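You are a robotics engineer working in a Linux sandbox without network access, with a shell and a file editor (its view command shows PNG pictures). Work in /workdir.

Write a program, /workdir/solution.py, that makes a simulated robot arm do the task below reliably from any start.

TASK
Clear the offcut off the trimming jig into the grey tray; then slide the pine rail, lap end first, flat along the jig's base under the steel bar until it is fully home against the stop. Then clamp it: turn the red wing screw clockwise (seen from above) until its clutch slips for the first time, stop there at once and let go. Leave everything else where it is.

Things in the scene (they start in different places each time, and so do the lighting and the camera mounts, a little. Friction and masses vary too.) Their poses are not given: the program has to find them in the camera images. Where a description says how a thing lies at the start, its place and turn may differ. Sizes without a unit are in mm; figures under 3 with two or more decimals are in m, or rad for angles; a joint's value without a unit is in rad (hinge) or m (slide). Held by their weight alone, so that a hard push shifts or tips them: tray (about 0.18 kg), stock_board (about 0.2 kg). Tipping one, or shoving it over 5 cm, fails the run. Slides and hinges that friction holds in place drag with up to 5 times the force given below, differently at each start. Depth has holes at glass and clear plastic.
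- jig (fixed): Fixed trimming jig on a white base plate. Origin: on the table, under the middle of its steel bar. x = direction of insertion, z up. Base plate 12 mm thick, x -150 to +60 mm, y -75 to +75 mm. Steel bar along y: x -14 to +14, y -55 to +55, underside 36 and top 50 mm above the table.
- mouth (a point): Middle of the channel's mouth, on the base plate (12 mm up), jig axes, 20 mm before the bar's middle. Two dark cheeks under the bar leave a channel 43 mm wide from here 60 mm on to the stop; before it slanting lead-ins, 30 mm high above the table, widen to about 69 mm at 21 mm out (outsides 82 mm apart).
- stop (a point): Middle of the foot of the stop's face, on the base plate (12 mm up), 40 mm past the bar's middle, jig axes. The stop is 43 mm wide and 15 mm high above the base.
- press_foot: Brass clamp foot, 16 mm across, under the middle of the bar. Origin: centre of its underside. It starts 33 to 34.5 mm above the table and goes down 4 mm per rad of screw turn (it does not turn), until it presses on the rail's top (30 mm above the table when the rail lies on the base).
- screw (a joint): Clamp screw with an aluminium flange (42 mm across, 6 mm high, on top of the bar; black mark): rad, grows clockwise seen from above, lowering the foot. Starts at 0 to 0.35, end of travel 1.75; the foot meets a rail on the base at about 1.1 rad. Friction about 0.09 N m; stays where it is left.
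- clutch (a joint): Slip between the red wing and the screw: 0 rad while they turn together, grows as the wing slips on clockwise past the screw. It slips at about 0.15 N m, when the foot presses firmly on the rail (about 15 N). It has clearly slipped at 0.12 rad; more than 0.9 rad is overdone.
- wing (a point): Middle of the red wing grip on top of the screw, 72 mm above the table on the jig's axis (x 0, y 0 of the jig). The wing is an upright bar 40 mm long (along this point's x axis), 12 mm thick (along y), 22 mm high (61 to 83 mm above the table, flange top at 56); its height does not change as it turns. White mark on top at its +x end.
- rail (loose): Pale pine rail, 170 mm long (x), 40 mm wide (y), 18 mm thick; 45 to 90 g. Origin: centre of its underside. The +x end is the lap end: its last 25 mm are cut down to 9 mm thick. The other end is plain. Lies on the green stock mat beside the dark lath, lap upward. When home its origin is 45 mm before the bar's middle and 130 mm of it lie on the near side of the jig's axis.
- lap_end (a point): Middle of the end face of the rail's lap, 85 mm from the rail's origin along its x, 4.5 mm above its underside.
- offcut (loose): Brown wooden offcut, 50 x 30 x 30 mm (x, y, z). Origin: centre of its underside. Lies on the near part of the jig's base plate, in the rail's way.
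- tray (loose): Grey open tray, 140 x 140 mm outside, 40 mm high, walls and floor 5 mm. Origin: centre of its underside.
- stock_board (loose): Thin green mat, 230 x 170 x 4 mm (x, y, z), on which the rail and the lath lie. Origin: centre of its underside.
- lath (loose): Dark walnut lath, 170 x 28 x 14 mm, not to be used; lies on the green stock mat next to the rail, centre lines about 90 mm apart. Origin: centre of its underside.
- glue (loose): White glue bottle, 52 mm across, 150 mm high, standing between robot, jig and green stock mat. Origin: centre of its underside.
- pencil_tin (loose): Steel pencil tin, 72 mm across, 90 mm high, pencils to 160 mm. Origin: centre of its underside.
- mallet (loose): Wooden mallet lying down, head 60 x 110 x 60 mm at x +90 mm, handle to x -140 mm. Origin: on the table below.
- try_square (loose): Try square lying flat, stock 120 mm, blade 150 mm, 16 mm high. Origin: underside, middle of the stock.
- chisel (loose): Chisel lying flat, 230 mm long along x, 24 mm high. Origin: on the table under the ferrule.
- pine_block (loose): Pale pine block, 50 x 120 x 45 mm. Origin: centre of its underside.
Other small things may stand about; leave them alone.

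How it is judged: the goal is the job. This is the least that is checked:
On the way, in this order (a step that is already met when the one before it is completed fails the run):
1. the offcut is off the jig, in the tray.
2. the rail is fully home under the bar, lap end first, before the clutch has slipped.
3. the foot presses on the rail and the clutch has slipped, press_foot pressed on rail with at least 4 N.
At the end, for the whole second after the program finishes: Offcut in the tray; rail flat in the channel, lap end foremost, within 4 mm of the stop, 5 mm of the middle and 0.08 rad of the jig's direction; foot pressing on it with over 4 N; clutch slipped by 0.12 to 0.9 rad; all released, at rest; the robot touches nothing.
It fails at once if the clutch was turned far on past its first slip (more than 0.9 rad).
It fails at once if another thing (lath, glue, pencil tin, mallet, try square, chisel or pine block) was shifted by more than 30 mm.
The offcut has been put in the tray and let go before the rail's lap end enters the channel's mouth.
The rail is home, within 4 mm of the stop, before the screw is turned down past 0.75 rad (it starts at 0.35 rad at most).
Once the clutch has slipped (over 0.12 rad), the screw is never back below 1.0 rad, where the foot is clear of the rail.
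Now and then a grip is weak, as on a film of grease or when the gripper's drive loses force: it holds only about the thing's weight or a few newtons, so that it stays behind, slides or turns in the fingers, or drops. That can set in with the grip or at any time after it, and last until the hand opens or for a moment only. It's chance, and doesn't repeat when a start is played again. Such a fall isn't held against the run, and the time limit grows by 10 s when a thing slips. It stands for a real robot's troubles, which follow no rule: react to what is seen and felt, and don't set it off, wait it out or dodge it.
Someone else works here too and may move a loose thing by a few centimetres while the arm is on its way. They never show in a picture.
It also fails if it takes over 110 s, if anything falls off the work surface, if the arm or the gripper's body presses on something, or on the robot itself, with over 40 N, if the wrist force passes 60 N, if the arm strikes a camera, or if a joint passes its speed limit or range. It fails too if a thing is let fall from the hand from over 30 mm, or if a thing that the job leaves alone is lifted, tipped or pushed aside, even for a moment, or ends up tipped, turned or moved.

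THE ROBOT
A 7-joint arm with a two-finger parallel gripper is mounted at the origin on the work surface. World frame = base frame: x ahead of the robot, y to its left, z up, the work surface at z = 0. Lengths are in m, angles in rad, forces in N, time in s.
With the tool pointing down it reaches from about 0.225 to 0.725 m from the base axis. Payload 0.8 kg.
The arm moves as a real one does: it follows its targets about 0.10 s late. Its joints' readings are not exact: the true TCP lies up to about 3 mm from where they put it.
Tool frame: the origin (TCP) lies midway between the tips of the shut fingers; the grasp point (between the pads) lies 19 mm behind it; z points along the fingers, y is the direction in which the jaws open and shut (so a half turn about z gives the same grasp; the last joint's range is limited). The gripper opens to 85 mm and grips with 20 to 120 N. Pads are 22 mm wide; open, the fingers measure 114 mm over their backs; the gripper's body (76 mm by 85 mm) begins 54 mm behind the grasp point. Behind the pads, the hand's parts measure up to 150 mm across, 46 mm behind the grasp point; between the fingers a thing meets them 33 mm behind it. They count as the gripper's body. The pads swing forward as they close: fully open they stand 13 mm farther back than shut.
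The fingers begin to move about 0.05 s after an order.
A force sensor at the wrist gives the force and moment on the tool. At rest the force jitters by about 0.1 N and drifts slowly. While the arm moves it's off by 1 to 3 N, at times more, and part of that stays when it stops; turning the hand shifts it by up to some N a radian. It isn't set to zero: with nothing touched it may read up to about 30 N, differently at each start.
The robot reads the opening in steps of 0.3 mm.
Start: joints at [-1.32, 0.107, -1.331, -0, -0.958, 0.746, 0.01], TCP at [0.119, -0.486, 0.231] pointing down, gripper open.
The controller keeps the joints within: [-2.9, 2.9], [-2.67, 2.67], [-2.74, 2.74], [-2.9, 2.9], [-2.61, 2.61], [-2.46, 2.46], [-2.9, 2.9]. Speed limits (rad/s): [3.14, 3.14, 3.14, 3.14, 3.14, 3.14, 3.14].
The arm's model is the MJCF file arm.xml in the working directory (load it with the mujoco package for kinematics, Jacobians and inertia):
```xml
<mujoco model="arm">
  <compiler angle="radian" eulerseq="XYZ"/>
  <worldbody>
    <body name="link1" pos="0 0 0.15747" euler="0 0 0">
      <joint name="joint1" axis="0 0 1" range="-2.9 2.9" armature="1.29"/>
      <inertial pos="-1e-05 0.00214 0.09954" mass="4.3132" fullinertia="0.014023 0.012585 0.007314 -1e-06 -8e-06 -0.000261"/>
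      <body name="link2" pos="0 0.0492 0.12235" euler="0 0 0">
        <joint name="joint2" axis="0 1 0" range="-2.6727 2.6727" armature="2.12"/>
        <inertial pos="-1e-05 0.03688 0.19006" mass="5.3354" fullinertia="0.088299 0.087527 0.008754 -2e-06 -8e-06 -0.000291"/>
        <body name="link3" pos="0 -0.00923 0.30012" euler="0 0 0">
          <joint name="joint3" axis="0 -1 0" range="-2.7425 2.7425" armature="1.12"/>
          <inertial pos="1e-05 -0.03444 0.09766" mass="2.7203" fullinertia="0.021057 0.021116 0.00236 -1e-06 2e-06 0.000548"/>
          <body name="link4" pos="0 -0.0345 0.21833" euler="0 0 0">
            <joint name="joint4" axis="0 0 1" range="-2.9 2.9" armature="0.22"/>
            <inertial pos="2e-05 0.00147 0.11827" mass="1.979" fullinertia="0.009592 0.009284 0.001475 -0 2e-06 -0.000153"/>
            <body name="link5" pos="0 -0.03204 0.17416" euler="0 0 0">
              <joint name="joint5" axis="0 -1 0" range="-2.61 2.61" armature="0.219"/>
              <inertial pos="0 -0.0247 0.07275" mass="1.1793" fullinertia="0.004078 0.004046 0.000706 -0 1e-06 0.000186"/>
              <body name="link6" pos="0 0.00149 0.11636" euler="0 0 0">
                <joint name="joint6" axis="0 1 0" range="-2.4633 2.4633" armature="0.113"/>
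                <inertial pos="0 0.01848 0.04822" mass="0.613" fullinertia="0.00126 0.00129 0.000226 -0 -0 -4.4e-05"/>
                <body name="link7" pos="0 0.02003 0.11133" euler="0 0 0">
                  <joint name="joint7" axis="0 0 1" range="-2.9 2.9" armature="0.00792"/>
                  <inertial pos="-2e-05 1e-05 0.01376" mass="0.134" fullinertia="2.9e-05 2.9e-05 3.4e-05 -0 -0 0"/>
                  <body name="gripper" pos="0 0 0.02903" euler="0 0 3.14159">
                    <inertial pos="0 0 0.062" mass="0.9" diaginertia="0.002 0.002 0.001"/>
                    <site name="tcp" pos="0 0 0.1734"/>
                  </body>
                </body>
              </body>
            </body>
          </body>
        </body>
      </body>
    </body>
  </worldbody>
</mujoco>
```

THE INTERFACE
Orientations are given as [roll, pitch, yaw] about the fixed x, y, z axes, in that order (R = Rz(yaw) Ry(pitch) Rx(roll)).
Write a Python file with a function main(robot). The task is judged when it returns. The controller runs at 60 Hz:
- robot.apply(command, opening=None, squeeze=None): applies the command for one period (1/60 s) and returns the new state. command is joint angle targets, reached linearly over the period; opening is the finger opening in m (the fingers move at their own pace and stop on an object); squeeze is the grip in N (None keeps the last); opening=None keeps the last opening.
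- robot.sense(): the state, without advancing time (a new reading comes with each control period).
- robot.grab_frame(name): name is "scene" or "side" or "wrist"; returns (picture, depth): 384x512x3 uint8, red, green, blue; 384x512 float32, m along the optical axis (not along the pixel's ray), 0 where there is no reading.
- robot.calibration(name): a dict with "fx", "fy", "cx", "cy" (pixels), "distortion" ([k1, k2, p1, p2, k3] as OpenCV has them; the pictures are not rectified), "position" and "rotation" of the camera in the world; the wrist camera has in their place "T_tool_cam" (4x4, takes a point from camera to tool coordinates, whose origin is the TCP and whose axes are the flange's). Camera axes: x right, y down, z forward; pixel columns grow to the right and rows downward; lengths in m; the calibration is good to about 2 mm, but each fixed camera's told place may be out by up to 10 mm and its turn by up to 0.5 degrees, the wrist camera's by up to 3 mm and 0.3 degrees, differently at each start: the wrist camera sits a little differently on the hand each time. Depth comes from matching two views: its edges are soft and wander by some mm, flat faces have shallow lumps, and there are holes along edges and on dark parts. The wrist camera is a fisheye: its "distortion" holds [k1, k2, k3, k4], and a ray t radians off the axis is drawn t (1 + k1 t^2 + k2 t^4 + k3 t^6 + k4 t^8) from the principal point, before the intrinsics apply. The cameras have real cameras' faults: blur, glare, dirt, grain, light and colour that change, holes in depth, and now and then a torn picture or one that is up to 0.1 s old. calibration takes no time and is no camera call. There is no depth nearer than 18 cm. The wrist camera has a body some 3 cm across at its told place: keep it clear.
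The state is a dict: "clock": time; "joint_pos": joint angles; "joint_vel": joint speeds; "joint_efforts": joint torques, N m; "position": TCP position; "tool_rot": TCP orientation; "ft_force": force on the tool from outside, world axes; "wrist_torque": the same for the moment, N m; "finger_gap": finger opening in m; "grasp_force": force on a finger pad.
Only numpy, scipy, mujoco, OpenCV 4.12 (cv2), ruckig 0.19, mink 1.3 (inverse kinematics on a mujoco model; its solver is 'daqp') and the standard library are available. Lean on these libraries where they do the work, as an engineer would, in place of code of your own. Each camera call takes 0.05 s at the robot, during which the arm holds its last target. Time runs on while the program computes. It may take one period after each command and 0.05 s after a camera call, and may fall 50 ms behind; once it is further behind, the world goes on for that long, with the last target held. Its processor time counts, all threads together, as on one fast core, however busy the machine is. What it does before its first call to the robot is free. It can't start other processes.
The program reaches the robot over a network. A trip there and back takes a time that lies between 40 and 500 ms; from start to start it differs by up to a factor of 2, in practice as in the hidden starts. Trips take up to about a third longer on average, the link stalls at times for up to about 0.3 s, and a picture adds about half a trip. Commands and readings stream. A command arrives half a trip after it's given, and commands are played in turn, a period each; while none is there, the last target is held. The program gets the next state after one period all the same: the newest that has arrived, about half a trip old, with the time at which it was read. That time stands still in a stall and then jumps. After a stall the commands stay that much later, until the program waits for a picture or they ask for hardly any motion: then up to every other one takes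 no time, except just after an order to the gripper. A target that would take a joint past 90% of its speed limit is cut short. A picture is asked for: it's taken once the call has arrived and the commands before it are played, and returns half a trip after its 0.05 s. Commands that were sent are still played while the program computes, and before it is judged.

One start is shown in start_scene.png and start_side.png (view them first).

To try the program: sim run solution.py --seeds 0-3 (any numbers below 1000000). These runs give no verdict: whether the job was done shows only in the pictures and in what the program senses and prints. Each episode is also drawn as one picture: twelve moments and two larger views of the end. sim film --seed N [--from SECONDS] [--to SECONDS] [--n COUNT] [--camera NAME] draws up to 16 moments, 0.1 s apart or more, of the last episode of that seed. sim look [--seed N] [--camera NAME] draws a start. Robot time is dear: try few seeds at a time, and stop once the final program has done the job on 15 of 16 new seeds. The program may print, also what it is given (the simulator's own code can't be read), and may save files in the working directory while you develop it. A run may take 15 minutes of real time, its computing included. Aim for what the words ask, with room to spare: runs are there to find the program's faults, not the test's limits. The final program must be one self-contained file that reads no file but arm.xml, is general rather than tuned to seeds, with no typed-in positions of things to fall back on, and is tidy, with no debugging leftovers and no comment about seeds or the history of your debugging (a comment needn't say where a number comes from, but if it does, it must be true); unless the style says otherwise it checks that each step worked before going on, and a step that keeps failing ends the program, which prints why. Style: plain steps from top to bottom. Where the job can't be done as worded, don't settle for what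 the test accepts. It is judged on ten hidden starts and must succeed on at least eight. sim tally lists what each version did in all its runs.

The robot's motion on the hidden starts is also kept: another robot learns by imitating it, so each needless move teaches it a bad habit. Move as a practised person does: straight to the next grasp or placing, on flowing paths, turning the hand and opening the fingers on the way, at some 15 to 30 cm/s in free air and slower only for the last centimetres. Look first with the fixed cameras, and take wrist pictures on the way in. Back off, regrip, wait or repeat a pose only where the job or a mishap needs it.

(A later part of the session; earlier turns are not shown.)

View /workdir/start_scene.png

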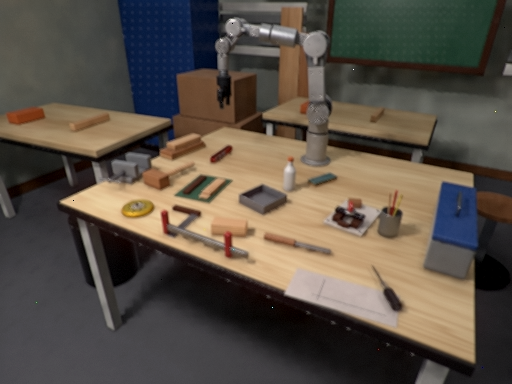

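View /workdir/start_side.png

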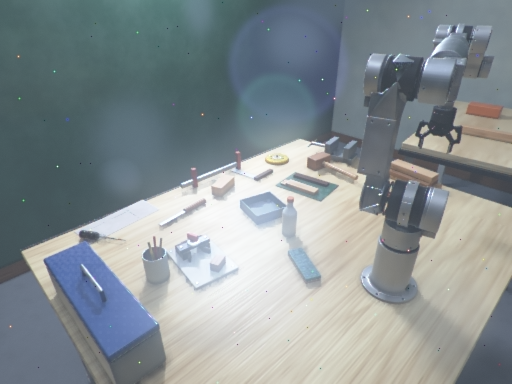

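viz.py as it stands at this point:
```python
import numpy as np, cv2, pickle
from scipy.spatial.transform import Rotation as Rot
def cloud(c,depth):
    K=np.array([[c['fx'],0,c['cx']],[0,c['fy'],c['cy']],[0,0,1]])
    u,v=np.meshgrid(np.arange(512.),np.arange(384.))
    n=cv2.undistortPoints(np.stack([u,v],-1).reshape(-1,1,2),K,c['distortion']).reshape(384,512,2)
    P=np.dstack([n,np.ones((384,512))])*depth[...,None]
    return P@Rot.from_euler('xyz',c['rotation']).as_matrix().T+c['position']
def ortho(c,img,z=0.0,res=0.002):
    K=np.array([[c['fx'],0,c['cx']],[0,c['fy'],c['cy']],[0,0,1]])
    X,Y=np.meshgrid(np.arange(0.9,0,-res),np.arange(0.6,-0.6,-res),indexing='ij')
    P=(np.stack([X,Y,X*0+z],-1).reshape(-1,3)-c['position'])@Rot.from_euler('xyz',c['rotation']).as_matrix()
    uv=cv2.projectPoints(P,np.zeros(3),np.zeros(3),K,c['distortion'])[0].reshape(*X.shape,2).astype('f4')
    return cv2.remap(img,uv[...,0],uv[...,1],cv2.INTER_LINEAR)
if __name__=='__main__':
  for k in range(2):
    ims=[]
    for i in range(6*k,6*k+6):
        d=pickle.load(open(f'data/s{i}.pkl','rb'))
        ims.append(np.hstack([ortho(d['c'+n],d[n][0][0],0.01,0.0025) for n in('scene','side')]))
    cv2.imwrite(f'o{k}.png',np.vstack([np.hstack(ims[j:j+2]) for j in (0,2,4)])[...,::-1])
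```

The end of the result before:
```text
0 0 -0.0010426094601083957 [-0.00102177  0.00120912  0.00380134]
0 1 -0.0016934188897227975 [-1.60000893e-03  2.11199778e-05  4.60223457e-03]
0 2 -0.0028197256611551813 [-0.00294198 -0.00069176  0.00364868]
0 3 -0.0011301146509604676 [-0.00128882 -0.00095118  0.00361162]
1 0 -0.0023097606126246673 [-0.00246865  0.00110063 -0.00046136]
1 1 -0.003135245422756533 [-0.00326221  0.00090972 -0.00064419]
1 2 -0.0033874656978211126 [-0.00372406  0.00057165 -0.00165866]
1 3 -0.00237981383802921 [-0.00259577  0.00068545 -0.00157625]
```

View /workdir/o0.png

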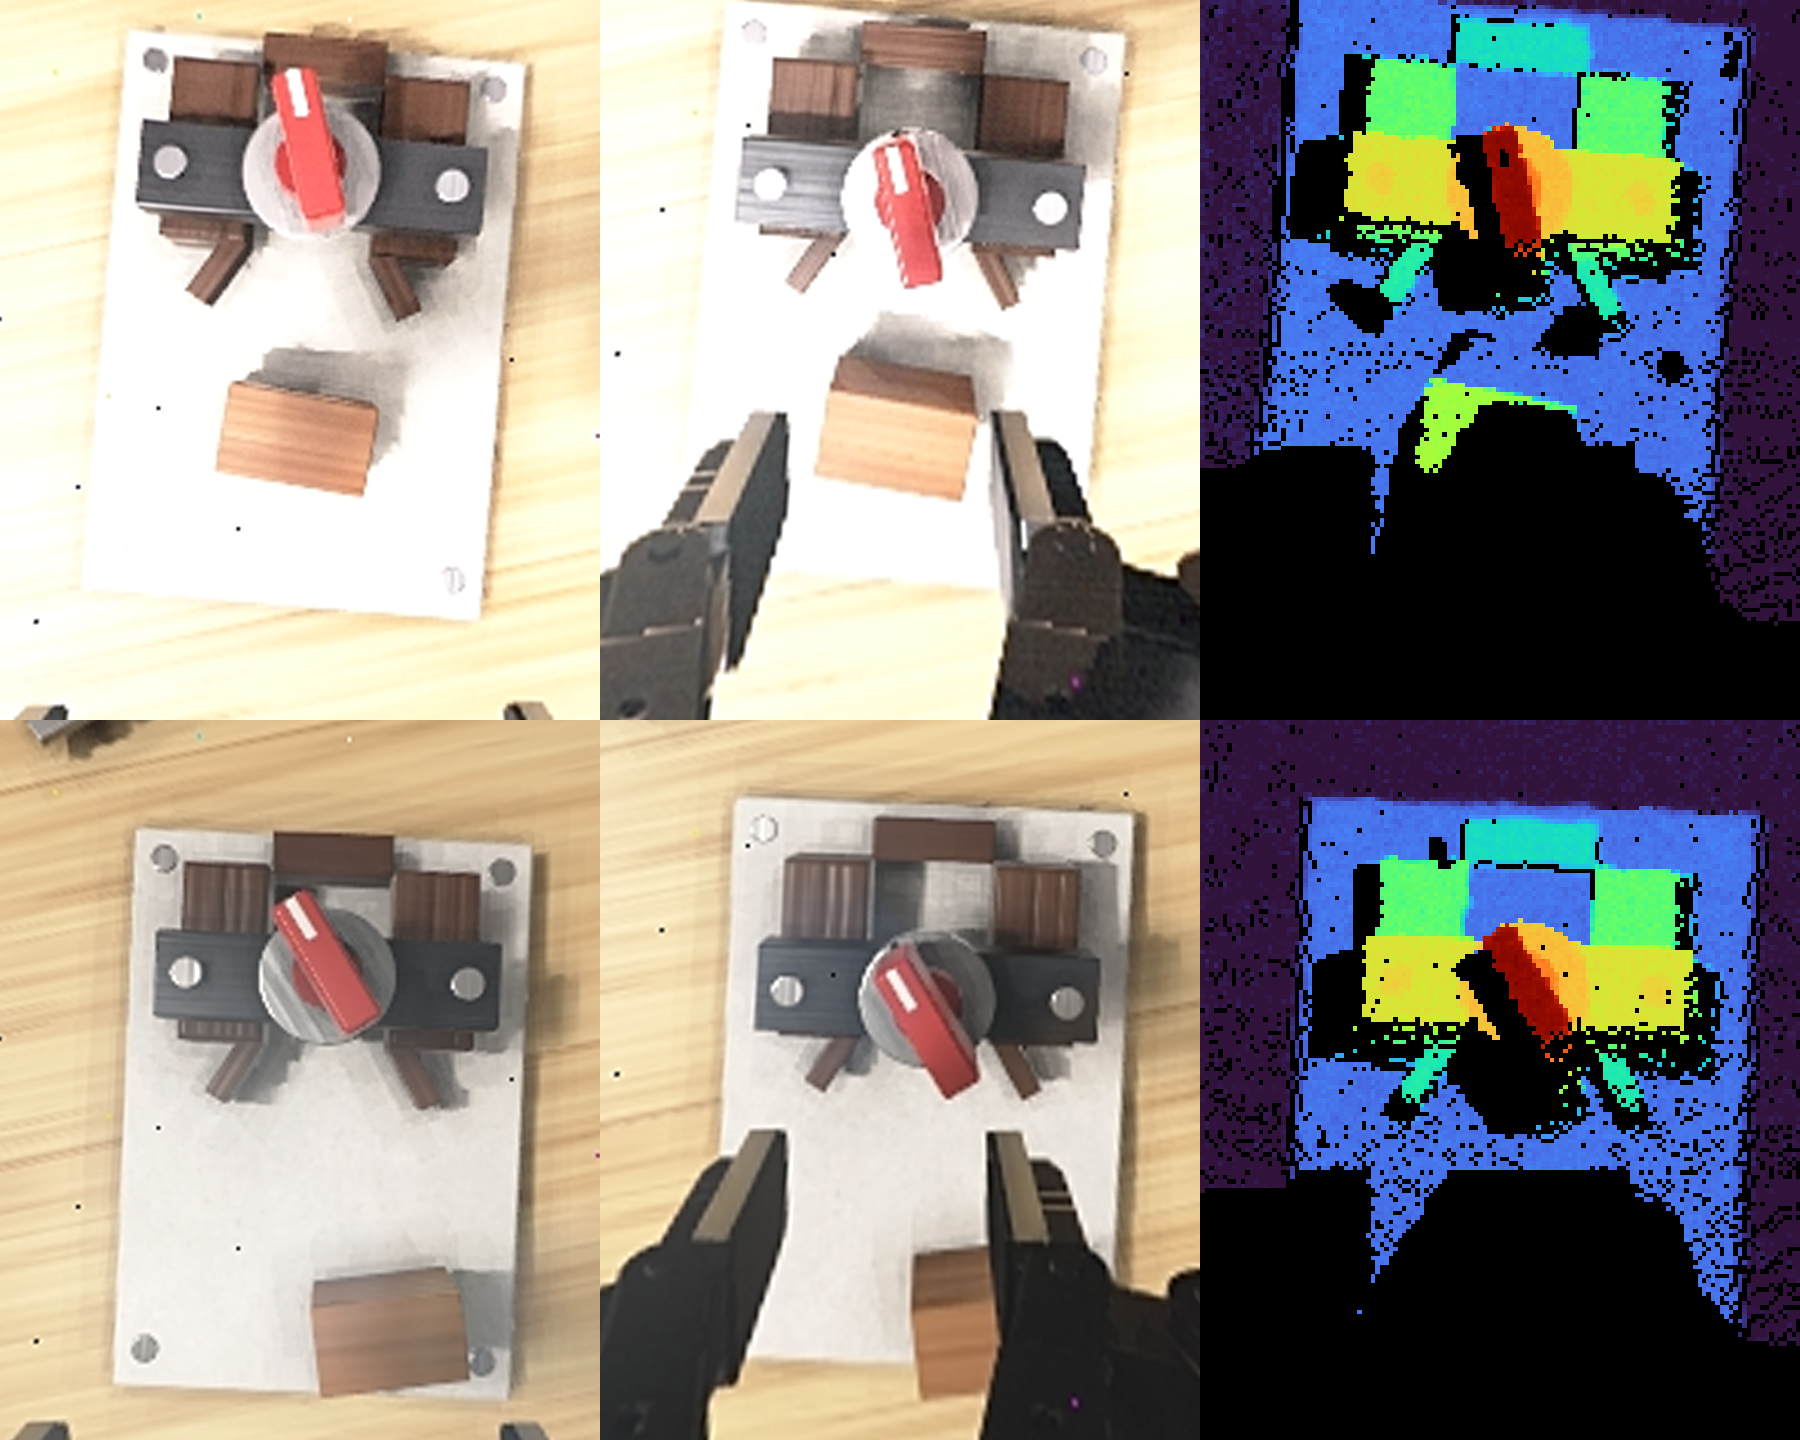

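```bash
cd /workdir; cat > p1.py <<'E'
"""Clear the offcut into the tray, slide the rail home in the jig and clamp it.

A pose is [x, y, z, roll, pitch, yaw] in the world. The hand's pose has its origin at the TCP,
x towards the wrist camera and z up the fingers, so a hand pointing down has no roll or pitch.
Shapes are lists of boxes (x0, x1, y0, y1, z0, z1), written in mm.
"""
import cv2
import mink
import mujoco
import numpy as np
import ruckig
from scipy import ndimage
from scipy.optimize import least_squares
from scipy.spatial.transform import Rotation

DT = 1 / 60
TOOL_IN_HAND = np.diag([1.0, -1.0, -1.0])


def mm(values):
    return np.array(values, float) / 1000


# Shapes for matching height maps: later boxes cover earlier ones, ANY is left out of the match.
ANY = np.nan
JIG = mm([(-165, 75, -90, 90, 0, 0), (-150, 60, -75, 75, 0, 12), (-150, -42, -55, 55, 0, ANY),
          (-20, 40, -49, 49, 12, 36), (-20, 40, -21.5, 21.5, 12, ANY), (40, 55, -21.5, 21.5, 12, 27),
          (-14, 14, -55, 55, 36, 50), (-21, 21, -21, 21, 50, 62)])
TRAY = mm([(-90, 90, -90, 90, 0, 0), (-73, 73, -73, 73, 0, 36), (-60, 60, -60, 60, 0, 5)])
MAT_GREEN = mm([(-135, 135, -105, 105, 0, 0), (-115, 115, -85, 85, 0, 30),
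                (-95, 95, -70, -20, 0, ANY), (-95, 95, 20, 70, 0, ANY)])

# Boxes whose outlines show in the wrist picture, each with the sides that do.
JIG_OUTLINE = [(mm((-150, 60, -75, 75, 12, 12)), "+x -y +y"), (mm((-14, 14, -55, 55, 36, 50)), "-y +y"),
               (mm((-14, 14, 24, 55, 50, 50)), "-x +x"), (mm((-14, 14, -55, -24, 50, 50)), "-x +x"),
               (mm((40, 55, -21.5, 21.5, 12, 27)), "+x")]
RAIL_OUTLINE = [(mm((-85, 60, -20, 20, 0, 18)), "-x -y +y"), (mm((60, 85, -20, 20, 0, 9)), "+x -y +y")]
HELD_RAIL_OUTLINE = [(mm((0, 60, -20, 20, 0, 18)), "-y +y"), RAIL_OUTLINE[1]]
OPEN_PADS_OUTLINE = [(mm((-11, 11, 42.7, 50, 13, 13)), "+x -y"), (mm((-11, 11, -50, -42.7, 13, 13)), "+x +y")]


class Failure(Exception):
    """A step that did not work and cannot be put right."""


# ---------------------------------------------------------------- poses

def pose_of(x=0.0, y=0.0, z=0.0, yaw=0.0):
    return np.array([x, y, z, 0.0, 0.0, yaw])


def rotation(pose):
    return Rotation.from_euler("xyz", pose[3:]).as_matrix()


def to_world(pose, points):
    return np.asarray(points) @ rotation(pose).T + pose[:3]


def to_local(pose, points):
    return (np.asarray(points) - pose[:3]) @ rotation(pose)


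def wrap(angle, period=2 * np.pi):
    return (angle + period / 2) % period - period / 2


def compose(pose, local):
    """The pose that `local`, given in the axes of `pose`, has in the world."""
    angles = Rotation.from_matrix(rotation(pose) @ rotation(local)).as_euler("xyz")
    return np.r_[to_world(pose, local[:3]), angles]


def inverse(pose):
    return np.r_[to_local(pose, np.zeros(3)), Rotation.from_matrix(rotation(pose).T).as_euler("xyz")]


def raised(pose, height):
    return pose + pose_of(z=height)


def hand_pose(state):
    turn = Rotation.from_euler("xyz", state["tool_rot"]).as_matrix() @ TOOL_IN_HAND
    return np.r_[state["position"], Rotation.from_matrix(turn).as_euler("xyz")]


# ---------------------------------------------------------------- seeing

PIXELS = np.dstack(np.meshgrid(np.arange(512.0), np.arange(384.0))).reshape(-1, 1, 2)


def camera_matrix(cal):
    return np.array([[cal["fx"], 0, cal["cx"]], [0, cal["fy"], cal["cy"]], [0, 0, 1]])


def fixed_cloud(robot, name):
    """Points in the arm's reach and their log colours relative to the table's."""
    picture, depth = robot.grab_frame(name)
    cal = robot.calibration(name)
    flat = cv2.undistortPoints(PIXELS, camera_matrix(cal), cal["distortion"])[:, 0]
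    turn = Rotation.from_euler("xyz", cal["rotation"]).as_matrix()
    eye = np.array(cal["position"])
    rays = np.c_[flat, np.ones(len(flat))] @ turn.T * depth.reshape(-1, 1)
    x, y, z = (eye + rays).T
    keep = (depth.ravel() > 0) & (z > -0.05) & (z < 0.19) & (x > 0) & (abs(np.hypot(x, y) - 0.52) < 0.35)
    x, y, rays = x[keep], y[keep], rays[keep]

    # Stretch the depth, smoothly over the picture, so that the table comes out at z = 0.
    terms = np.c_[np.ones(len(x)), x, y, x * x, x * y, y * y]
    to_table = -eye[2] / rays[:, 2]
    stretch = np.median(to_table)
    for tolerance in (0.02, 0.01, 0.005, 0.004):
        table = abs(to_table - stretch) * eye[2] < tolerance
        stretch = terms @ np.linalg.lstsq(terms[table], to_table[table], rcond=None)[0]
    colours = np.log(picture.reshape(-1, 3)[keep] + 8.0)
    return eye + rays * stretch[:, None], colours - np.median(colours[table], axis=0)


def top_view(points, values, centre, half, cell):
    """Greatest value in each cell of a square grid about `centre`; NaN where nothing was seen."""
    index = np.round((points[:, :2] - centre[:2]) / cell).astype(int) + half
    inside = ((index >= 0) & (index <= 2 * half)).all(axis=1)
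    grid = np.full((2 * half + 1, 2 * half + 1), -np.inf, np.float32)
    np.maximum.at(grid, tuple(index[inside].T), values[inside].astype(np.float32))
    return np.where(np.isinf(grid), np.nan, grid)


def match(points, values, shape, centre, radius, yaws, cell):
    """Pose within `radius` of `centre` at which the shape's heights best fit `values`, and the misfit."""
    size, span = int(np.hypot(abs(shape[:, :2]).max(), abs(shape[:, 2:4]).max()) / cell), int(radius / cell)
    grid = top_view(points, np.clip(values, 0, 0.1), centre, size + span, cell)
    seen, grid = np.isfinite(grid).astype(np.float32), np.nan_to_num(grid)
    u, v = np.mgrid[-size:size + 1, -size:size + 1] * cell

    def total(image, kernel):
        return cv2.matchTemplate(image, kernel.astype(np.float32), cv2.TM_CCORR)

    best, least = None, np.inf
    for yaw in yaws:
        x, y = np.cos(yaw) * u + np.sin(yaw) * v, np.cos(yaw) * v - np.sin(yaw) * u
        heights = np.full(u.shape, ANY)
        for x0, x1, y0, y1, _, top in shape:
            heights[(x >= x0) & (x <= x1) & (y >= y0) & (y <= y1)] = top
        used, heights = np.isfinite(heights), np.nan_to_num(heights)
        count = total(seen, used)
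        error = total(grid ** 2, used) - 2 * total(grid, heights) + total(seen, heights ** 2)
        unseen = 0.2 * (used.sum() - count) + 1
        misfit = (error + unseen * np.mean(heights[used] ** 2)) / (count + unseen)
        i, j = np.unravel_index(misfit.argmin(), misfit.shape)
        if misfit[i, j] < least:
            best, least = pose_of(centre[0] + (i - span) * cell, centre[1] + (j - span) * cell, 0, yaw), misfit[i, j]
    return best, np.sqrt(least)


class Survey:
    """Rough poses and tall obstacles, from one picture of each fixed camera."""

    def __init__(self, robot):
        clouds = [fixed_cloud(robot, name) for name in ("scene", "side")]
        self.points, self.colours = (np.vstack(part) for part in zip(*clouds))

    def search(self, values, shape, period):
        ahead = pose_of(x=0.3)
        rough, _ = match(self.points, values, shape, ahead, 0.5, np.arange(-period / 2, period / 2, 0.2), 0.01)
        return match(self.points, values, shape, rough, 0.02, rough[5] + np.linspace(-0.2, 0.2, 9), 0.005)

    def jig(self):
        return self.search(self.points[:, 2], JIG, 2 * np.pi)

    def tray(self):
        return self.search(self.points[:, 2], TRAY, np.pi / 2)

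    def rail(self):
        """The paler of the two strips on the green mat; which end is the lap is left open."""
        green = np.clip((self.colours[:, 1] - self.colours[:, 0]) / 0.4, 0, 1) * (self.points[:, 2] < 0.03)
        mat, misfit = self.search(0.03 * green, MAT_GREEN, np.pi)
        x, y, z = to_local(mat, self.points).T
        side = max((-0.045, 0.045), key=lambda side: np.percentile(
            self.colours[(abs(x) < 0.07) & (abs(y - side) < 0.025), 0], 75))
        return compose(mat, pose_of(y=side, z=0.004)), misfit

    def offcut(self, jig):
        """Middle of what stands on the near part of the jig's base plate."""
        local = to_local(jig, self.points)
        near = (abs(local[:, 0] + 0.105) < 0.055) & (abs(local[:, 1]) < 0.075) & (local[:, 2] < 0.06)
        top = near & (local[:, 2] > 0.028)
        x, y, _ = np.median(local[top if top.sum() > 5 else near], axis=0)
        return compose(jig, pose_of(x, y, 0.012))

    def obstacles(self):
        """Upright columns (x, y, height) of everything that is higher than the tray."""
        tall = self.points[self.points[:, 2] > 0.055]
        cells, owner, counts = np.unique(np.round(tall[:, :2] / 0.01), axis=0, return_inverse=True, return_counts=True)
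        heights = np.array(ndimage.maximum(tall[:, 2], owner.ravel(), np.arange(len(cells))))
        # The thin tops of the bottle and the pencils hardly show in depth.
        heights = np.where(heights > 0.1, np.maximum(heights, 0.16), heights)
        return np.c_[cells * 0.01, heights][counts >= 3]


class WristCamera:
    def __init__(self, robot):
        cal = robot.calibration("wrist")
        self.matrix, self.distortion = camera_matrix(cal), np.array(cal["distortion"])
        flat = cv2.fisheye.undistortPoints(PIXELS, self.matrix, self.distortion)[:, 0]
        self.turn = TOOL_IN_HAND @ cal["T_tool_cam"][:3, :3]
        self.place = TOOL_IN_HAND @ cal["T_tool_cam"][:3, 3]
        self.rays = np.c_[flat, np.ones(len(flat))] @ self.turn.T


class View:
    """One wrist picture and the hand's pose when it was taken."""

    def __init__(self, camera, picture, depth, hand):
        self.camera, self.hand, self.depth = camera, hand, depth.ravel()
        self.picture = cv2.GaussianBlur(np.sqrt(cv2.medianBlur(picture, 3).astype(np.float32)), (0, 0), 0.6)

    def eye(self):
        return to_world(self.hand, self.camera.place)

    def cloud(self):
        """The points seen, and the height at which the table shows among them."""
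        seen = (self.depth > 0) & (self.depth < 0.45)
        points = to_world(self.hand, self.camera.place + self.camera.rays[seen] * self.depth[seen, None])
        low = points[abs(points[:, 2]) < 0.009, 2]
        return points, np.percentile(low, 35) if len(low) else 0.0

    def project(self, points):
        local = (to_local(self.hand, points) - self.camera.place) @ self.camera.turn
        return cv2.fisheye.distortPoints((local[:, :2] / local[:, 2:])[None], self.camera.matrix,
                                         self.camera.distortion)[0]

    def colours(self, pixels):
        pixels = pixels.astype(np.float32)
        return cv2.remap(self.picture, pixels[..., 0], pixels[..., 1], cv2.INTER_LINEAR,
                         borderMode=cv2.BORDER_REPLICATE)

    def outline_points(self, outline, pose):
        """Points along the outline and its direction there. A side that faces the camera ends at its foot."""
        eye, points, directions = to_local(pose, self.eye()), [], []
        for box, sides in outline:
            for side in sides.split():
                axis, upper = "xy".index(side[1]), side[0] == "+"
                level, (start, end) = box[2 * axis + upper], box[2 - 2 * axis:4 - 2 * axis]
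                height = box[4] if (eye[axis] > level) == upper else box[5]
                for along in np.linspace(start + 0.0015, end - 0.0015, int(np.clip((end - start) / 0.002, 6, 30))):
                    points.append((along, level, height) if axis else (level, along, height))
                    directions.append(np.eye(3)[1 - axis])
        return np.array(points), np.array(directions)

    def fit_outline(self, outline, pose, slack, reach=6):
        """Move the pose until the outline lies on the picture's edges.

        `slack` is how far each of its six values is expected to be out, in its own axes.
        Returns the pose and the share of the outline that lies on an edge.
        """
        points, directions = self.outline_points(outline, pose)
        shift = np.zeros(6)

        def drawn(shift, points=points):
            return self.project(to_world(pose, to_world(shift * slack, points)))

        for width in (reach, reach / 2, 2):
            pixels = drawn(shift)
            normals = (drawn(shift, points + 0.001 * directions) - pixels)[:, ::-1] * [1, -1]
            normals /= np.linalg.norm(normals, axis=1, keepdims=True)
            steps = np.arange(-width - 0.5, width + 0.51, 0.25)
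            profile = self.colours(pixels[:, None] + normals[:, None] * steps[:, None])
            contrast = np.linalg.norm(profile[:, 4:] - profile[:, :-4], axis=2)
            contrast = ndimage.uniform_filter1d(contrast, 3, axis=0)
            edges = pixels + normals * steps[2:-2][contrast.argmax(axis=1), None]
            inside = (abs(pixels - [256, 192]) < [252, 188]).all(axis=1)
            weights = np.clip(contrast.max(axis=1) / 0.5, 0, 1) * inside

            def errors(shift):
                return ((drawn(shift) - edges) * normals).sum(axis=1)

            shift = least_squares(lambda shift: np.r_[weights * errors(shift), 0.5 * shift], shift,
                                  loss="soft_l1", f_scale=0.4, ftol=1e-3, max_nfev=12).x
        on_edge = (abs(errors(shift)) < 1) & (weights > 0.4)
        return compose(pose, shift * slack), on_edge.sum() / max(inside.sum(), 1)

    def top_face(self, sizes, centre, radius):
        """Pose of the middle of the upward face that has one of the sizes (x along it), and that size."""
        cell = 0.002
        points, floor = self.cloud()
        half = int(radius / cell)
        grid = top_view(points, points[:, 2], centre, half, cell)
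        distance, nearest = ndimage.distance_transform_edt(np.isnan(grid), return_indices=True)
        heights = cv2.medianBlur(np.nan_to_num(grid[tuple(nearest)]), 3)
        smooth = (ndimage.morphological_gradient(heights, 3) < 0.004) & (distance < 5) & (heights > floor + 0.013)
        patches, _ = ndimage.label(smooth)
        cells = np.dstack([*((np.indices(grid.shape) - half) * cell + centre[:2, None, None]), heights])
        found, least = (None, None), 0.016
        for number in np.flatnonzero(np.bincount(patches[smooth & (distance == 0)], minlength=1) > 60):
            patch = patches == number
            core = cells[patch & (distance == 0)]
            middle = core.mean(axis=0)
            normal = np.linalg.eigh(np.cov(core.T))[1][:, 0]
            normal = normal * np.sign(normal[2]) if abs(normal[2]) < np.cos(0.06) else np.array([0.0, 0.0, 1.0])
            plane = np.r_[middle, -np.arcsin(normal[1]), np.arctan2(normal[0], normal[2]), 0]
            local = to_local(plane, cells[ndimage.binary_dilation(patch, iterations=2) & (distance == 0)])
            local = local[abs(local[:, 2]) < 0.003]
            if len(local) < 60:
                continue
            (x, y), sides, angle = cv2.minAreaRect(local[:, :2].astype(np.float32))
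            angle = np.radians(angle) + np.pi / 2 * (sides[1] > sides[0])
            for size in sizes:
                misfit = 0.6 * abs(max(sides) - size[0]) + abs(min(sides) - size[1])
                if misfit < least:
                    found, least = (compose(plane, pose_of(x, y, yaw=angle)), size), misfit
        return found


def calibrate_on_pads(view):
    """Correct the wrist camera's place on the hand by where it sees the open pads."""
    pads, share = view.fit_outline(OPEN_PADS_OUTLINE, view.hand, mm((2, 2, 2, 0, 0, 0)), reach=8)
    if share > 0.6:
        view.camera.place = view.camera.place - to_local(view.hand, pads[:3])
    return share


def find_jig(view, rough):
    points, floor = view.cloud()
    jig, _ = match(points, points[:, 2] - floor, JIG, rough, 0.024, rough[5] + np.linspace(-0.16, 0.16, 9), 0.003)
    return view.fit_outline(JIG_OUTLINE, raised(jig, floor), mm((3, 3, 1, 0, 0, 30)), reach=5)


def find_tray(view, rough):
    points, floor = view.cloud()
    tray, misfit = match(points, points[:, 2] - floor, TRAY, rough, 0.07, rough[5] + np.linspace(-0.6, 0.6, 13), 0.004)
    return raised(tray, floor), misfit


def find_rail(view, centre, radius):
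    face, _ = view.top_face([mm((145, 40))], centre, radius)
    if face is None:
        return None
    x, y, z = to_local(face, view.cloud()[0]).T
    step = (abs(y) < 0.015) & (abs(z + 0.009) < 0.004) & (abs(abs(x) - 0.085) < 0.01)
    if step.sum() < 30:
        return None
    face = compose(face, pose_of(yaw=0 if np.median(x[step]) > 0 else np.pi))
    return view.fit_outline(RAIL_OUTLINE, compose(face, pose_of(x=0.0125, z=-0.018)), mm((3, 2, 0, 0, 0, 20)))


def find_wing_yaw(view, jig):
    """Direction of the wing in the jig's axes, from the spread of the red about the screw's axis."""
    spots = np.mgrid[-0.028:0.028:57j, -0.028:0.028:57j].reshape(2, -1).T
    pixels = view.project(to_world(jig, np.c_[spots, np.full(len(spots), 0.074)]))
    r, g, b = view.colours(pixels[None])[0].T
    redness = (r - np.maximum(g, b)) / (r + 1)
    red = spots[redness > 0.65 * np.percentile(redness, 92)]
    spread, axes = np.linalg.eigh(np.cov(red.T))
    return wrap(np.arctan2(axes[1, 1], axes[0, 1]), np.pi), red.mean(axis=0), np.sqrt(12 * spread)
E
cat > t1.py <<'E'
from p1 import *
import pickle,time
np.set_printoptions(precision=4,suppress=True,linewidth=200)
class Fake:
    def __init__(s,d): s.d=d
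    def grab_frame(s,n): return s.d[n][0]
    def calibration(s,n): return s.d['c'+n]
I=[0,1,5]
for i in range(12):
    d=pickle.load(open(f'data/s{i}.pkl','rb')); t=time.time(); S=Survey(Fake(d)); t1=time.time(); j,a=S.jig(); tr,b=S.tray(); r,c=S.rail()
    print(i,j[I],'%.4f'%a,tr[I],'%.4f'%b,r[I],'%.4f'%c,to_local(j,S.offcut(j)[:3])[:2],len(S.obstacles()),'%.2f %.2f'%(t1-t,time.time()-t1))
    cam=WristCamera(Fake(d)); p0=cam.place.copy(); v=View(cam,*d['wrist'][0],hand_pose(d['s'])); print('      pads',calibrate_on_pads(v),(cam.place-p0)*1000)
for i in range(3):
    d=pickle.load(open(f'data/v{i}.pkl','rb')); S=Survey(Fake(d)); j,a=S.jig(); tr,b=S.tray(); r,c=S.rail()
    cam=WristCamera(Fake(d)); p0=cam.place.copy(); V=[View(cam,*w[0],hand_pose(w[1])) for w in d['w']]
    print('pads',calibrate_on_pads(V[0]),(cam.place-p0)*1000)
    if i<2:
      for k in (0,1):
        t=time.time(); J,s=find_jig(V[k],j); print(j,J,s,time.time()-t, find_wing_yaw(V[k],J))
      t=time.time(); print('offcut',V[0].top_face([mm((50,30))],S.offcut(j),.1),time.time()-t)
    t=time.time(); print('tray',tr,find_tray(V[2],tr),time.time()-t)
    t=time.time(); print('rail',r,find_rail(V[3],r,.15),time.time()-t)
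d=pickle.load(open(f'data/v1.pkl','rb'))
print([l[3]['position'] for l in d['log'] if abs(l[3]['clock']-10.7)<.02], d['coarse'])
E
OPENBLAS_NUM_THREADS=1 python t1.py
```

```text
0 [ 0.13   -0.03    2.9584] 0.0127 [0.045  0.205  0.6146] 0.0146 [ 0.5767 -0.2618  0.3792] 0.0145 [-0.1016 -0.0018] 627 0.12 0.23
      pads 1.0 [ 3.1291  2.0235 -1.7089]
1 [-0.005   0.515   2.9584] 0.0131 [0.065  0.07   0.4646] 0.0144 [ 0.6099  0.2289 -0.2208] 0.0116 [-0.1083  0.0049] 648 0.11 0.21
      pads 0.9411764705882353 [ 2.7035 -0.8113 -1.1601]
2 [0.755  0.485  0.6584] 0.0128 [0.07   0.055  0.6146] 0.0142 [ 0.5242 -0.2623 -0.3208] 0.0150 [-0.1071 -0.009 ] 560 0.07 0.14
      pads 1.0 [ 3.6174  1.6193 -0.3044]
3 [ 0.095   0.105  -2.2916] 0.0124 [ 0.035  -0.265   0.4646] 0.0142 [ 0.5158  0.2973 -0.3208] 0.0087 [-0.1073 -0.0009] 640 0.07 0.15
      pads 0.9705882352941176 [ 1.1409  1.2588 -2.1959]
4 [ 0.12   -0.045   2.9584] 0.0131 [ 0.805  -0.25    0.0146] 0.0140 [ 0.5882  0.3049 -0.0708] 0.0127 [-0.1017 -0.0094] 629 0.07 0.14
      pads 1.0 [0.8497 1.2425 1.4389]
5 [-0.03    0.325   2.9584] 0.0125 [ 0.81   -0.265   0.6146] 0.0143 [ 0.5758  0.2273 -0.3208] 0.0097 [-0.1016 -0.0041] 646 0.06 0.15
      pads 1.0 [-0.7135  1.9441  0.5658]
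6 [ 0.105   0.1    -2.3416] 0.0120 [0.075  0.04   0.6146] 0.0143 [ 0.5842 -0.2004  0.1292] 0.0127 [-0.1051 -0.0045] 618 0.07 0.15
      pads 1.0 [ 1.1682  2.1333 -2.9804]
7 [-0.03    0.27   -2.9916] 0.0123 [ 0.155  -0.15    0.6146] 0.0150 [0.5017 0.1682 0.3792] 0.0115 [-0.1035 -0.0052] 619 0.07 0.15
      pads 1.0 [ 1.3401  0.3829 -1.4005]
8 [ 0.14   -0.035   2.8584] 0.0126 [0.07   0.05   0.7146] 0.0145 [ 0.4708 -0.3577 -0.3208] 0.0140 [-0.1007 -0.0064] 669 0.07 0.15
      pads 0.9705882352941176 [ 1.9316  0.2284 -1.3499]
9 [0.135  0.     3.0084] 0.0125 [0.065  0.06   0.6146] 0.0144 [0.5748 0.2938 0.2292] 0.0124 [-0.1021 -0.0077] 645 0.11 0.22
      pads 1.0 [ 1.2046  2.3737 -1.4698]
10 [ 0.085   0.12   -2.1416] 0.0124 [ 0.76   -0.34    0.6146] 0.0142 [ 0.5191  0.19   -0.0208] 0.0107 [-0.1064 -0.0008] 628 0.10 0.21
      pads 0.9705882352941176 [ 3.0998 -0.6741  0.4492]
11 [ 0.14   -0.04    2.7584] 0.0131 [ 0.8    -0.265   0.6146] 0.0146 [ 0.4662 -0.2984 -0.6208] 0.0169 [-0.103   0.0023] 659 0.10 0.21
      pads 0.9705882352941176 [ 3.8356  2.1444 -0.0754]
pads 1.0 [ 3.0765  2.0825 -1.8056]
[ 0.13   -0.03    0.      0.      0.      2.9584] [ 0.139  -0.0265 -0.0113  0.      0.      2.8355] 0.2864321608040201 0.0831918716430664 (np.float64(0.7396081887263133), array([-0.0015,  0.0017]), array([0.0511, 0.0587]))
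[ 0.13   -0.03    0.      0.      0.      2.9584] [ 0.1394 -0.0864 -0.0194  0.      0.      2.9374] 0.45226130653266333 0.08724641799926758 (np.float64(0.0), array([-0., -0.]), array([0.057, 0.057]))
offcut (None, None) 0.019446134567260742
tray [0.045  0.205  0.     0.     0.     0.6146] (array([-0.023 ,  0.137 , -0.0054,  0.    ,  0.    ,  1.1146]), np.float64(0.01684851928407694)) 0.057706356048583984
rail [ 0.5817 -0.2568  0.004   0.      0.      0.3792] (array([ 0.6144, -0.2592,  0.0005,  0.    ,  0.    ,  0.4534]), np.float64(1.0)) 0.05357074737548828
pads 1.0 [ 3.576   1.607  -0.1622]
[ 0.075   0.13    0.      0.      0.     -2.1416] [ 0.0676  0.1103  0.0071  0.      0.     -2.2089] 0.2914572864321608 0.09160614013671875 (np.float64(-0.20204533991740625), array([ 0.0072, -0.0124]), array([0.0289, 0.0443]))
[ 0.075   0.13    0.      0.      0.     -2.1416] [ 0.0357  0.1284  0.0083  0.      0.     -2.027 ] 0.2129032258064516 0.0934598445892334 (np.float64(-1.1739630068714915), array([0.0231, 0.0198]), array([0.0108, 0.0226]))
offcut (None, None) 0.019121646881103516
tray [0.065  0.055  0.     0.     0.     0.6146] (array([-0.003 , -0.013 , -0.004 ,  0.    ,  0.    ,  1.1146]), np.float64(0.01684851928407694)) 0.05956220626831055
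rail [ 0.5242 -0.2623  0.004   0.      0.     -0.3208] (array([ 0.5231, -0.2796,  0.0014,  0.    ,  0.    , -0.4114]), np.float64(1.0)) 0.056176185607910156
pads 0.9705882352941176 [ 2.6885 -0.8664 -1.2939]
tray [0.025  0.405  0.     0.     0.     0.7146] (array([-0.043 ,  0.337 , -0.0041,  0.    ,  0.    ,  1.1146]), np.float64(0.01684851928407694)) 0.0632026195526123
rail [ 0.6099  0.2289  0.004   0.      0.     -0.2208] (array([ 0.6044,  0.2286,  0.0016,  0.    ,  0.    , -0.2206]), np.float64(0.9274193548387096)) 0.06385588645935059
[array([ 0.5311, -0.0822,  0.2034]), array([ 0.5308, -0.0823,  0.1989])] (array([ 0.781 ,  0.6275,  0.2275, -0.2   ]), array([ 0.5224,  0.5475, -0.0825, -0.    ]), array([ 0.486 ,  0.5075, -0.3025, -0.4   ]))
```

```bash
cd /workdir; python - <<'E'
s=open('p1.py').read()
s=s.replace('''    seen, grid = np.isfinite(grid).astype(np.float32), np.nan_to_num(grid)
''','''    seen = np.isfinite(grid).astype(np.float32)
    grid = soften(grid) * seen
''')
s=s.replace("used, heights = np.isfinite(heights), np.nan_to_num(heights)","used = np.isfinite(heights)\n        heights = soften(heights) * used")
s=s.replace("unseen * np.mean(heights[used] ** 2))","unseen * 2 * np.mean(heights[used] ** 2))")
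s=s.replace('''def match(''','''def soften(grid):
    """Blur a grid, passing over its NaNs."""
    weights = cv2.GaussianBlur(np.isfinite(grid).astype(np.float32), (0, 0), 1.2)
    return cv2.GaussianBlur(np.nan_to_num(grid).astype(np.float32), (0, 0), 1.2) / (weights + 1e-6)


def match(''')
s=s.replace("(-90, 90, -90, 90, 0, 0), (-73, 73, -73, 73, 0, 36), (-60, 60, -60, 60, 0, 5)","(-95, 95, -95, 95, 0, 0), (-76, 76, -76, 76, 0, 36), (-59, 59, -59, 59, 0, 5)")
open('p1.py','w').write(s)
E
cat >> t1.py <<'E'
def overlay(v,img,outline,pose,k=4):
    p,_=v.outline_points(outline,pose); uv=v.project(to_world(pose,p))
    im=cv2.resize(img[...,::-1],None,fx=k,fy=k,interpolation=cv2.INTER_CUBIC)
    for u in uv: cv2.circle(im,tuple(((u+.5)*k).astype(int)),1,(0,255,0),-1)
    return im
ims=[]
for i in range(6):
    d=pickle.load(open(f'data/s{i}.pkl','rb'));cam=WristCamera(Fake(d)); v=View(cam,*d['wrist'][0],hand_pose(d['s'])); calibrate_on_pads(v)
    ims.append(overlay(v,d['wrist'][0][0],OPEN_PADS_OUTLINE,v.hand,5)[200*5:280*5,160*5:340*5])
cv2.imwrite('o0.png',np.vstack([np.hstack(ims[j:j+2]) for j in (0,2,4)]))
E
OPENBLAS_NUM_THREADS=1 python t1.py | grep -v '^  *pads'
```

View /workdir/o0.png

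```text
0 [ 0.59    0.245  -0.3416] 0.0074 [ 0.685  -0.19   -0.9854] 0.0118 [ 0.5817 -0.2618  0.3792] 0.0125 [-0.0842 -0.0041] 627 0.11 0.22
1 [ 0.505  -0.28   -3.2916] 0.0124 [ 0.735   0.15   -0.5854] 0.0119 [ 0.6049  0.2289 -0.2208] 0.0084 [-0.0552 -0.0039] 648 0.11 0.23
2 [ 0.765  -0.045  -1.4416] 0.0140 [ 0.505  -0.31   -0.5854] 0.0111 [ 0.5242 -0.2623 -0.3208] 0.0138 [-0.063   0.0326] 560 0.10 0.23
3 [ 0.55   -0.225  -2.9416] 0.0110 [ 0.52    0.345  -0.5854] 0.0107 [ 0.5208  0.2973 -0.3208] 0.0063 [-0.1098 -0.002 ] 640 0.10 0.24
4 [ 0.55   -0.26    0.0084] 0.0112 [ 0.7     0.22   -0.5854] 0.0118 [ 0.5882  0.3049 -0.0708] 0.0105 [-0.0845 -0.0014] 629 0.10 0.23
5 [ 0.54   -0.265  -0.1916] 0.0106 [ 0.61    0.26   -0.5854] 0.0102 [ 0.5758  0.2273 -0.3208] 0.0074 [-0.1023  0.007 ] 646 0.10 0.22
6 [ 0.48    0.19   -0.1416] 0.0075 [ 0.595  -0.245   0.0646] 0.0115 [ 0.582  -0.2007  0.1792] 0.0116 [-0.0866 -0.0003] 618 0.10 0.21
7 [ 0.525  -0.33   -0.3916] 0.0118 [0.49   0.205  0.4646] 0.0106 [0.5017 0.1682 0.3792] 0.0085 [-0.089  -0.0127] 619 0.10 0.22
8 [ 0.23    0.115  -2.3416] 0.0139 [ 0.475  -0.295  -0.5854] 0.0112 [ 0.4708 -0.3577 -0.3208] 0.0121 [-0.1033 -0.0024] 669 0.10 0.22
9 [ 0.57   -0.205   0.4084] 0.0117 [0.7    0.18   0.2146] 0.0110 [0.5748 0.2938 0.2292] 0.0092 [-0.0854  0.0114] 645 0.10 0.22
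10 [ 0.585  -0.245  -2.9916] 0.0114 [ 0.51    0.235  -0.2354] 0.0107 [ 0.5241  0.19   -0.0208] 0.0084 [-0.104   0.0021] 628 0.10 0.22
11 [ 0.51    0.155  -0.3416] 0.0078 [ 0.435  -0.335  -0.5854] 0.0111 [ 0.4662 -0.2984 -0.6208] 0.0163 [-0.0931 -0.005 ] 659 0.10 0.22
pads 1.0 [ 3.0765  2.0825 -1.8056]
[ 0.59    0.25    0.      0.      0.     -0.2416] [ 0.6133  0.2414 -0.0052  0.      0.     -0.2862] 0.914572864321608 0.09195470809936523 (np.float64(0.30437869994859357), array([ 0.0008, -0.0001]), array([0.0159, 0.0388]))
[ 0.59    0.25    0.      0.      0.     -0.2416] [ 0.6118  0.2422 -0.0056  0.      0.     -0.2851] 0.7788944723618091 0.08890485763549805 (np.float64(0.26836359698774004), array([-0.0014, -0.0018]), array([0.015 , 0.0358]))
offcut (array([0.5314, 0.2638, 0.0396, 0.    , 0.    , 1.2036]), array([0.05, 0.03])) 0.020883560180664062
tray [ 0.67   -0.19    0.      0.      0.     -0.9854] (array([ 0.602 , -0.23  , -0.0054,  0.    ,  0.    , -1.0854]), np.float64(0.011771433380688959)) 0.04540419578552246
rail [ 0.5767 -0.2618  0.004   0.      0.      0.3792] (array([ 0.6144, -0.2592,  0.0005,  0.    ,  0.    ,  0.4532]), np.float64(1.0)) 0.03964567184448242
pads 1.0 [ 3.576   1.607  -0.1622]
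[ 0.775  -0.025   0.      0.      0.     -0.3916] [ 0.768  -0.0018 -0.0036  0.      0.     -0.383 ] 0.3611111111111111 0.08889484405517578 (np.float64(0.0), array([-0., -0.]), array([0.057, 0.057]))
[ 0.775  -0.025   0.      0.      0.     -0.3916] [ 0.755  -0.0382 -0.0042  0.      0.     -0.2759] 0.3165829145728643 0.08506464958190918 (np.float64(1.4820619863442186), array([-0.0052,  0.0005]), array([0.0464, 0.0568]))
offcut (None, None) 0.019463300704956055
tray [ 0.505  -0.31    0.      0.      0.     -0.5854] (array([ 0.493 , -0.322 , -0.004 ,  0.    ,  0.    , -0.3854]), np.float64(0.01127833556584194)) 0.06084465980529785
rail [ 0.5242 -0.2673  0.004   0.      0.     -0.3208] (array([ 0.5231, -0.2796,  0.0015,  0.    ,  0.    , -0.4114]), np.float64(1.0)) 0.04477882385253906
pads 0.9705882352941176 [ 2.6885 -0.8664 -1.2939]
tray [ 0.73    0.155   0.      0.      0.     -0.5854] (array([ 0.662 ,  0.175 , -0.0041,  0.    ,  0.    , -0.5854]), np.float64(0.01323794657118958)) 0.061959266662597656
rail [ 0.6099  0.2289  0.004   0.      0.     -0.2208] (array([ 0.6044,  0.2286,  0.0016,  0.    ,  0.    , -0.2206]), np.float64(0.9274193548387096)) 0.05538654327392578
[array([ 0.5311, -0.0822,  0.2034]), array([ 0.5308, -0.0823,  0.1989])] (array([ 0.781 ,  0.6275,  0.2275, -0.2   ]), array([ 0.5224,  0.5475, -0.0825, -0.    ]), array([ 0.486 ,  0.5075, -0.3025, -0.4   ]))
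```

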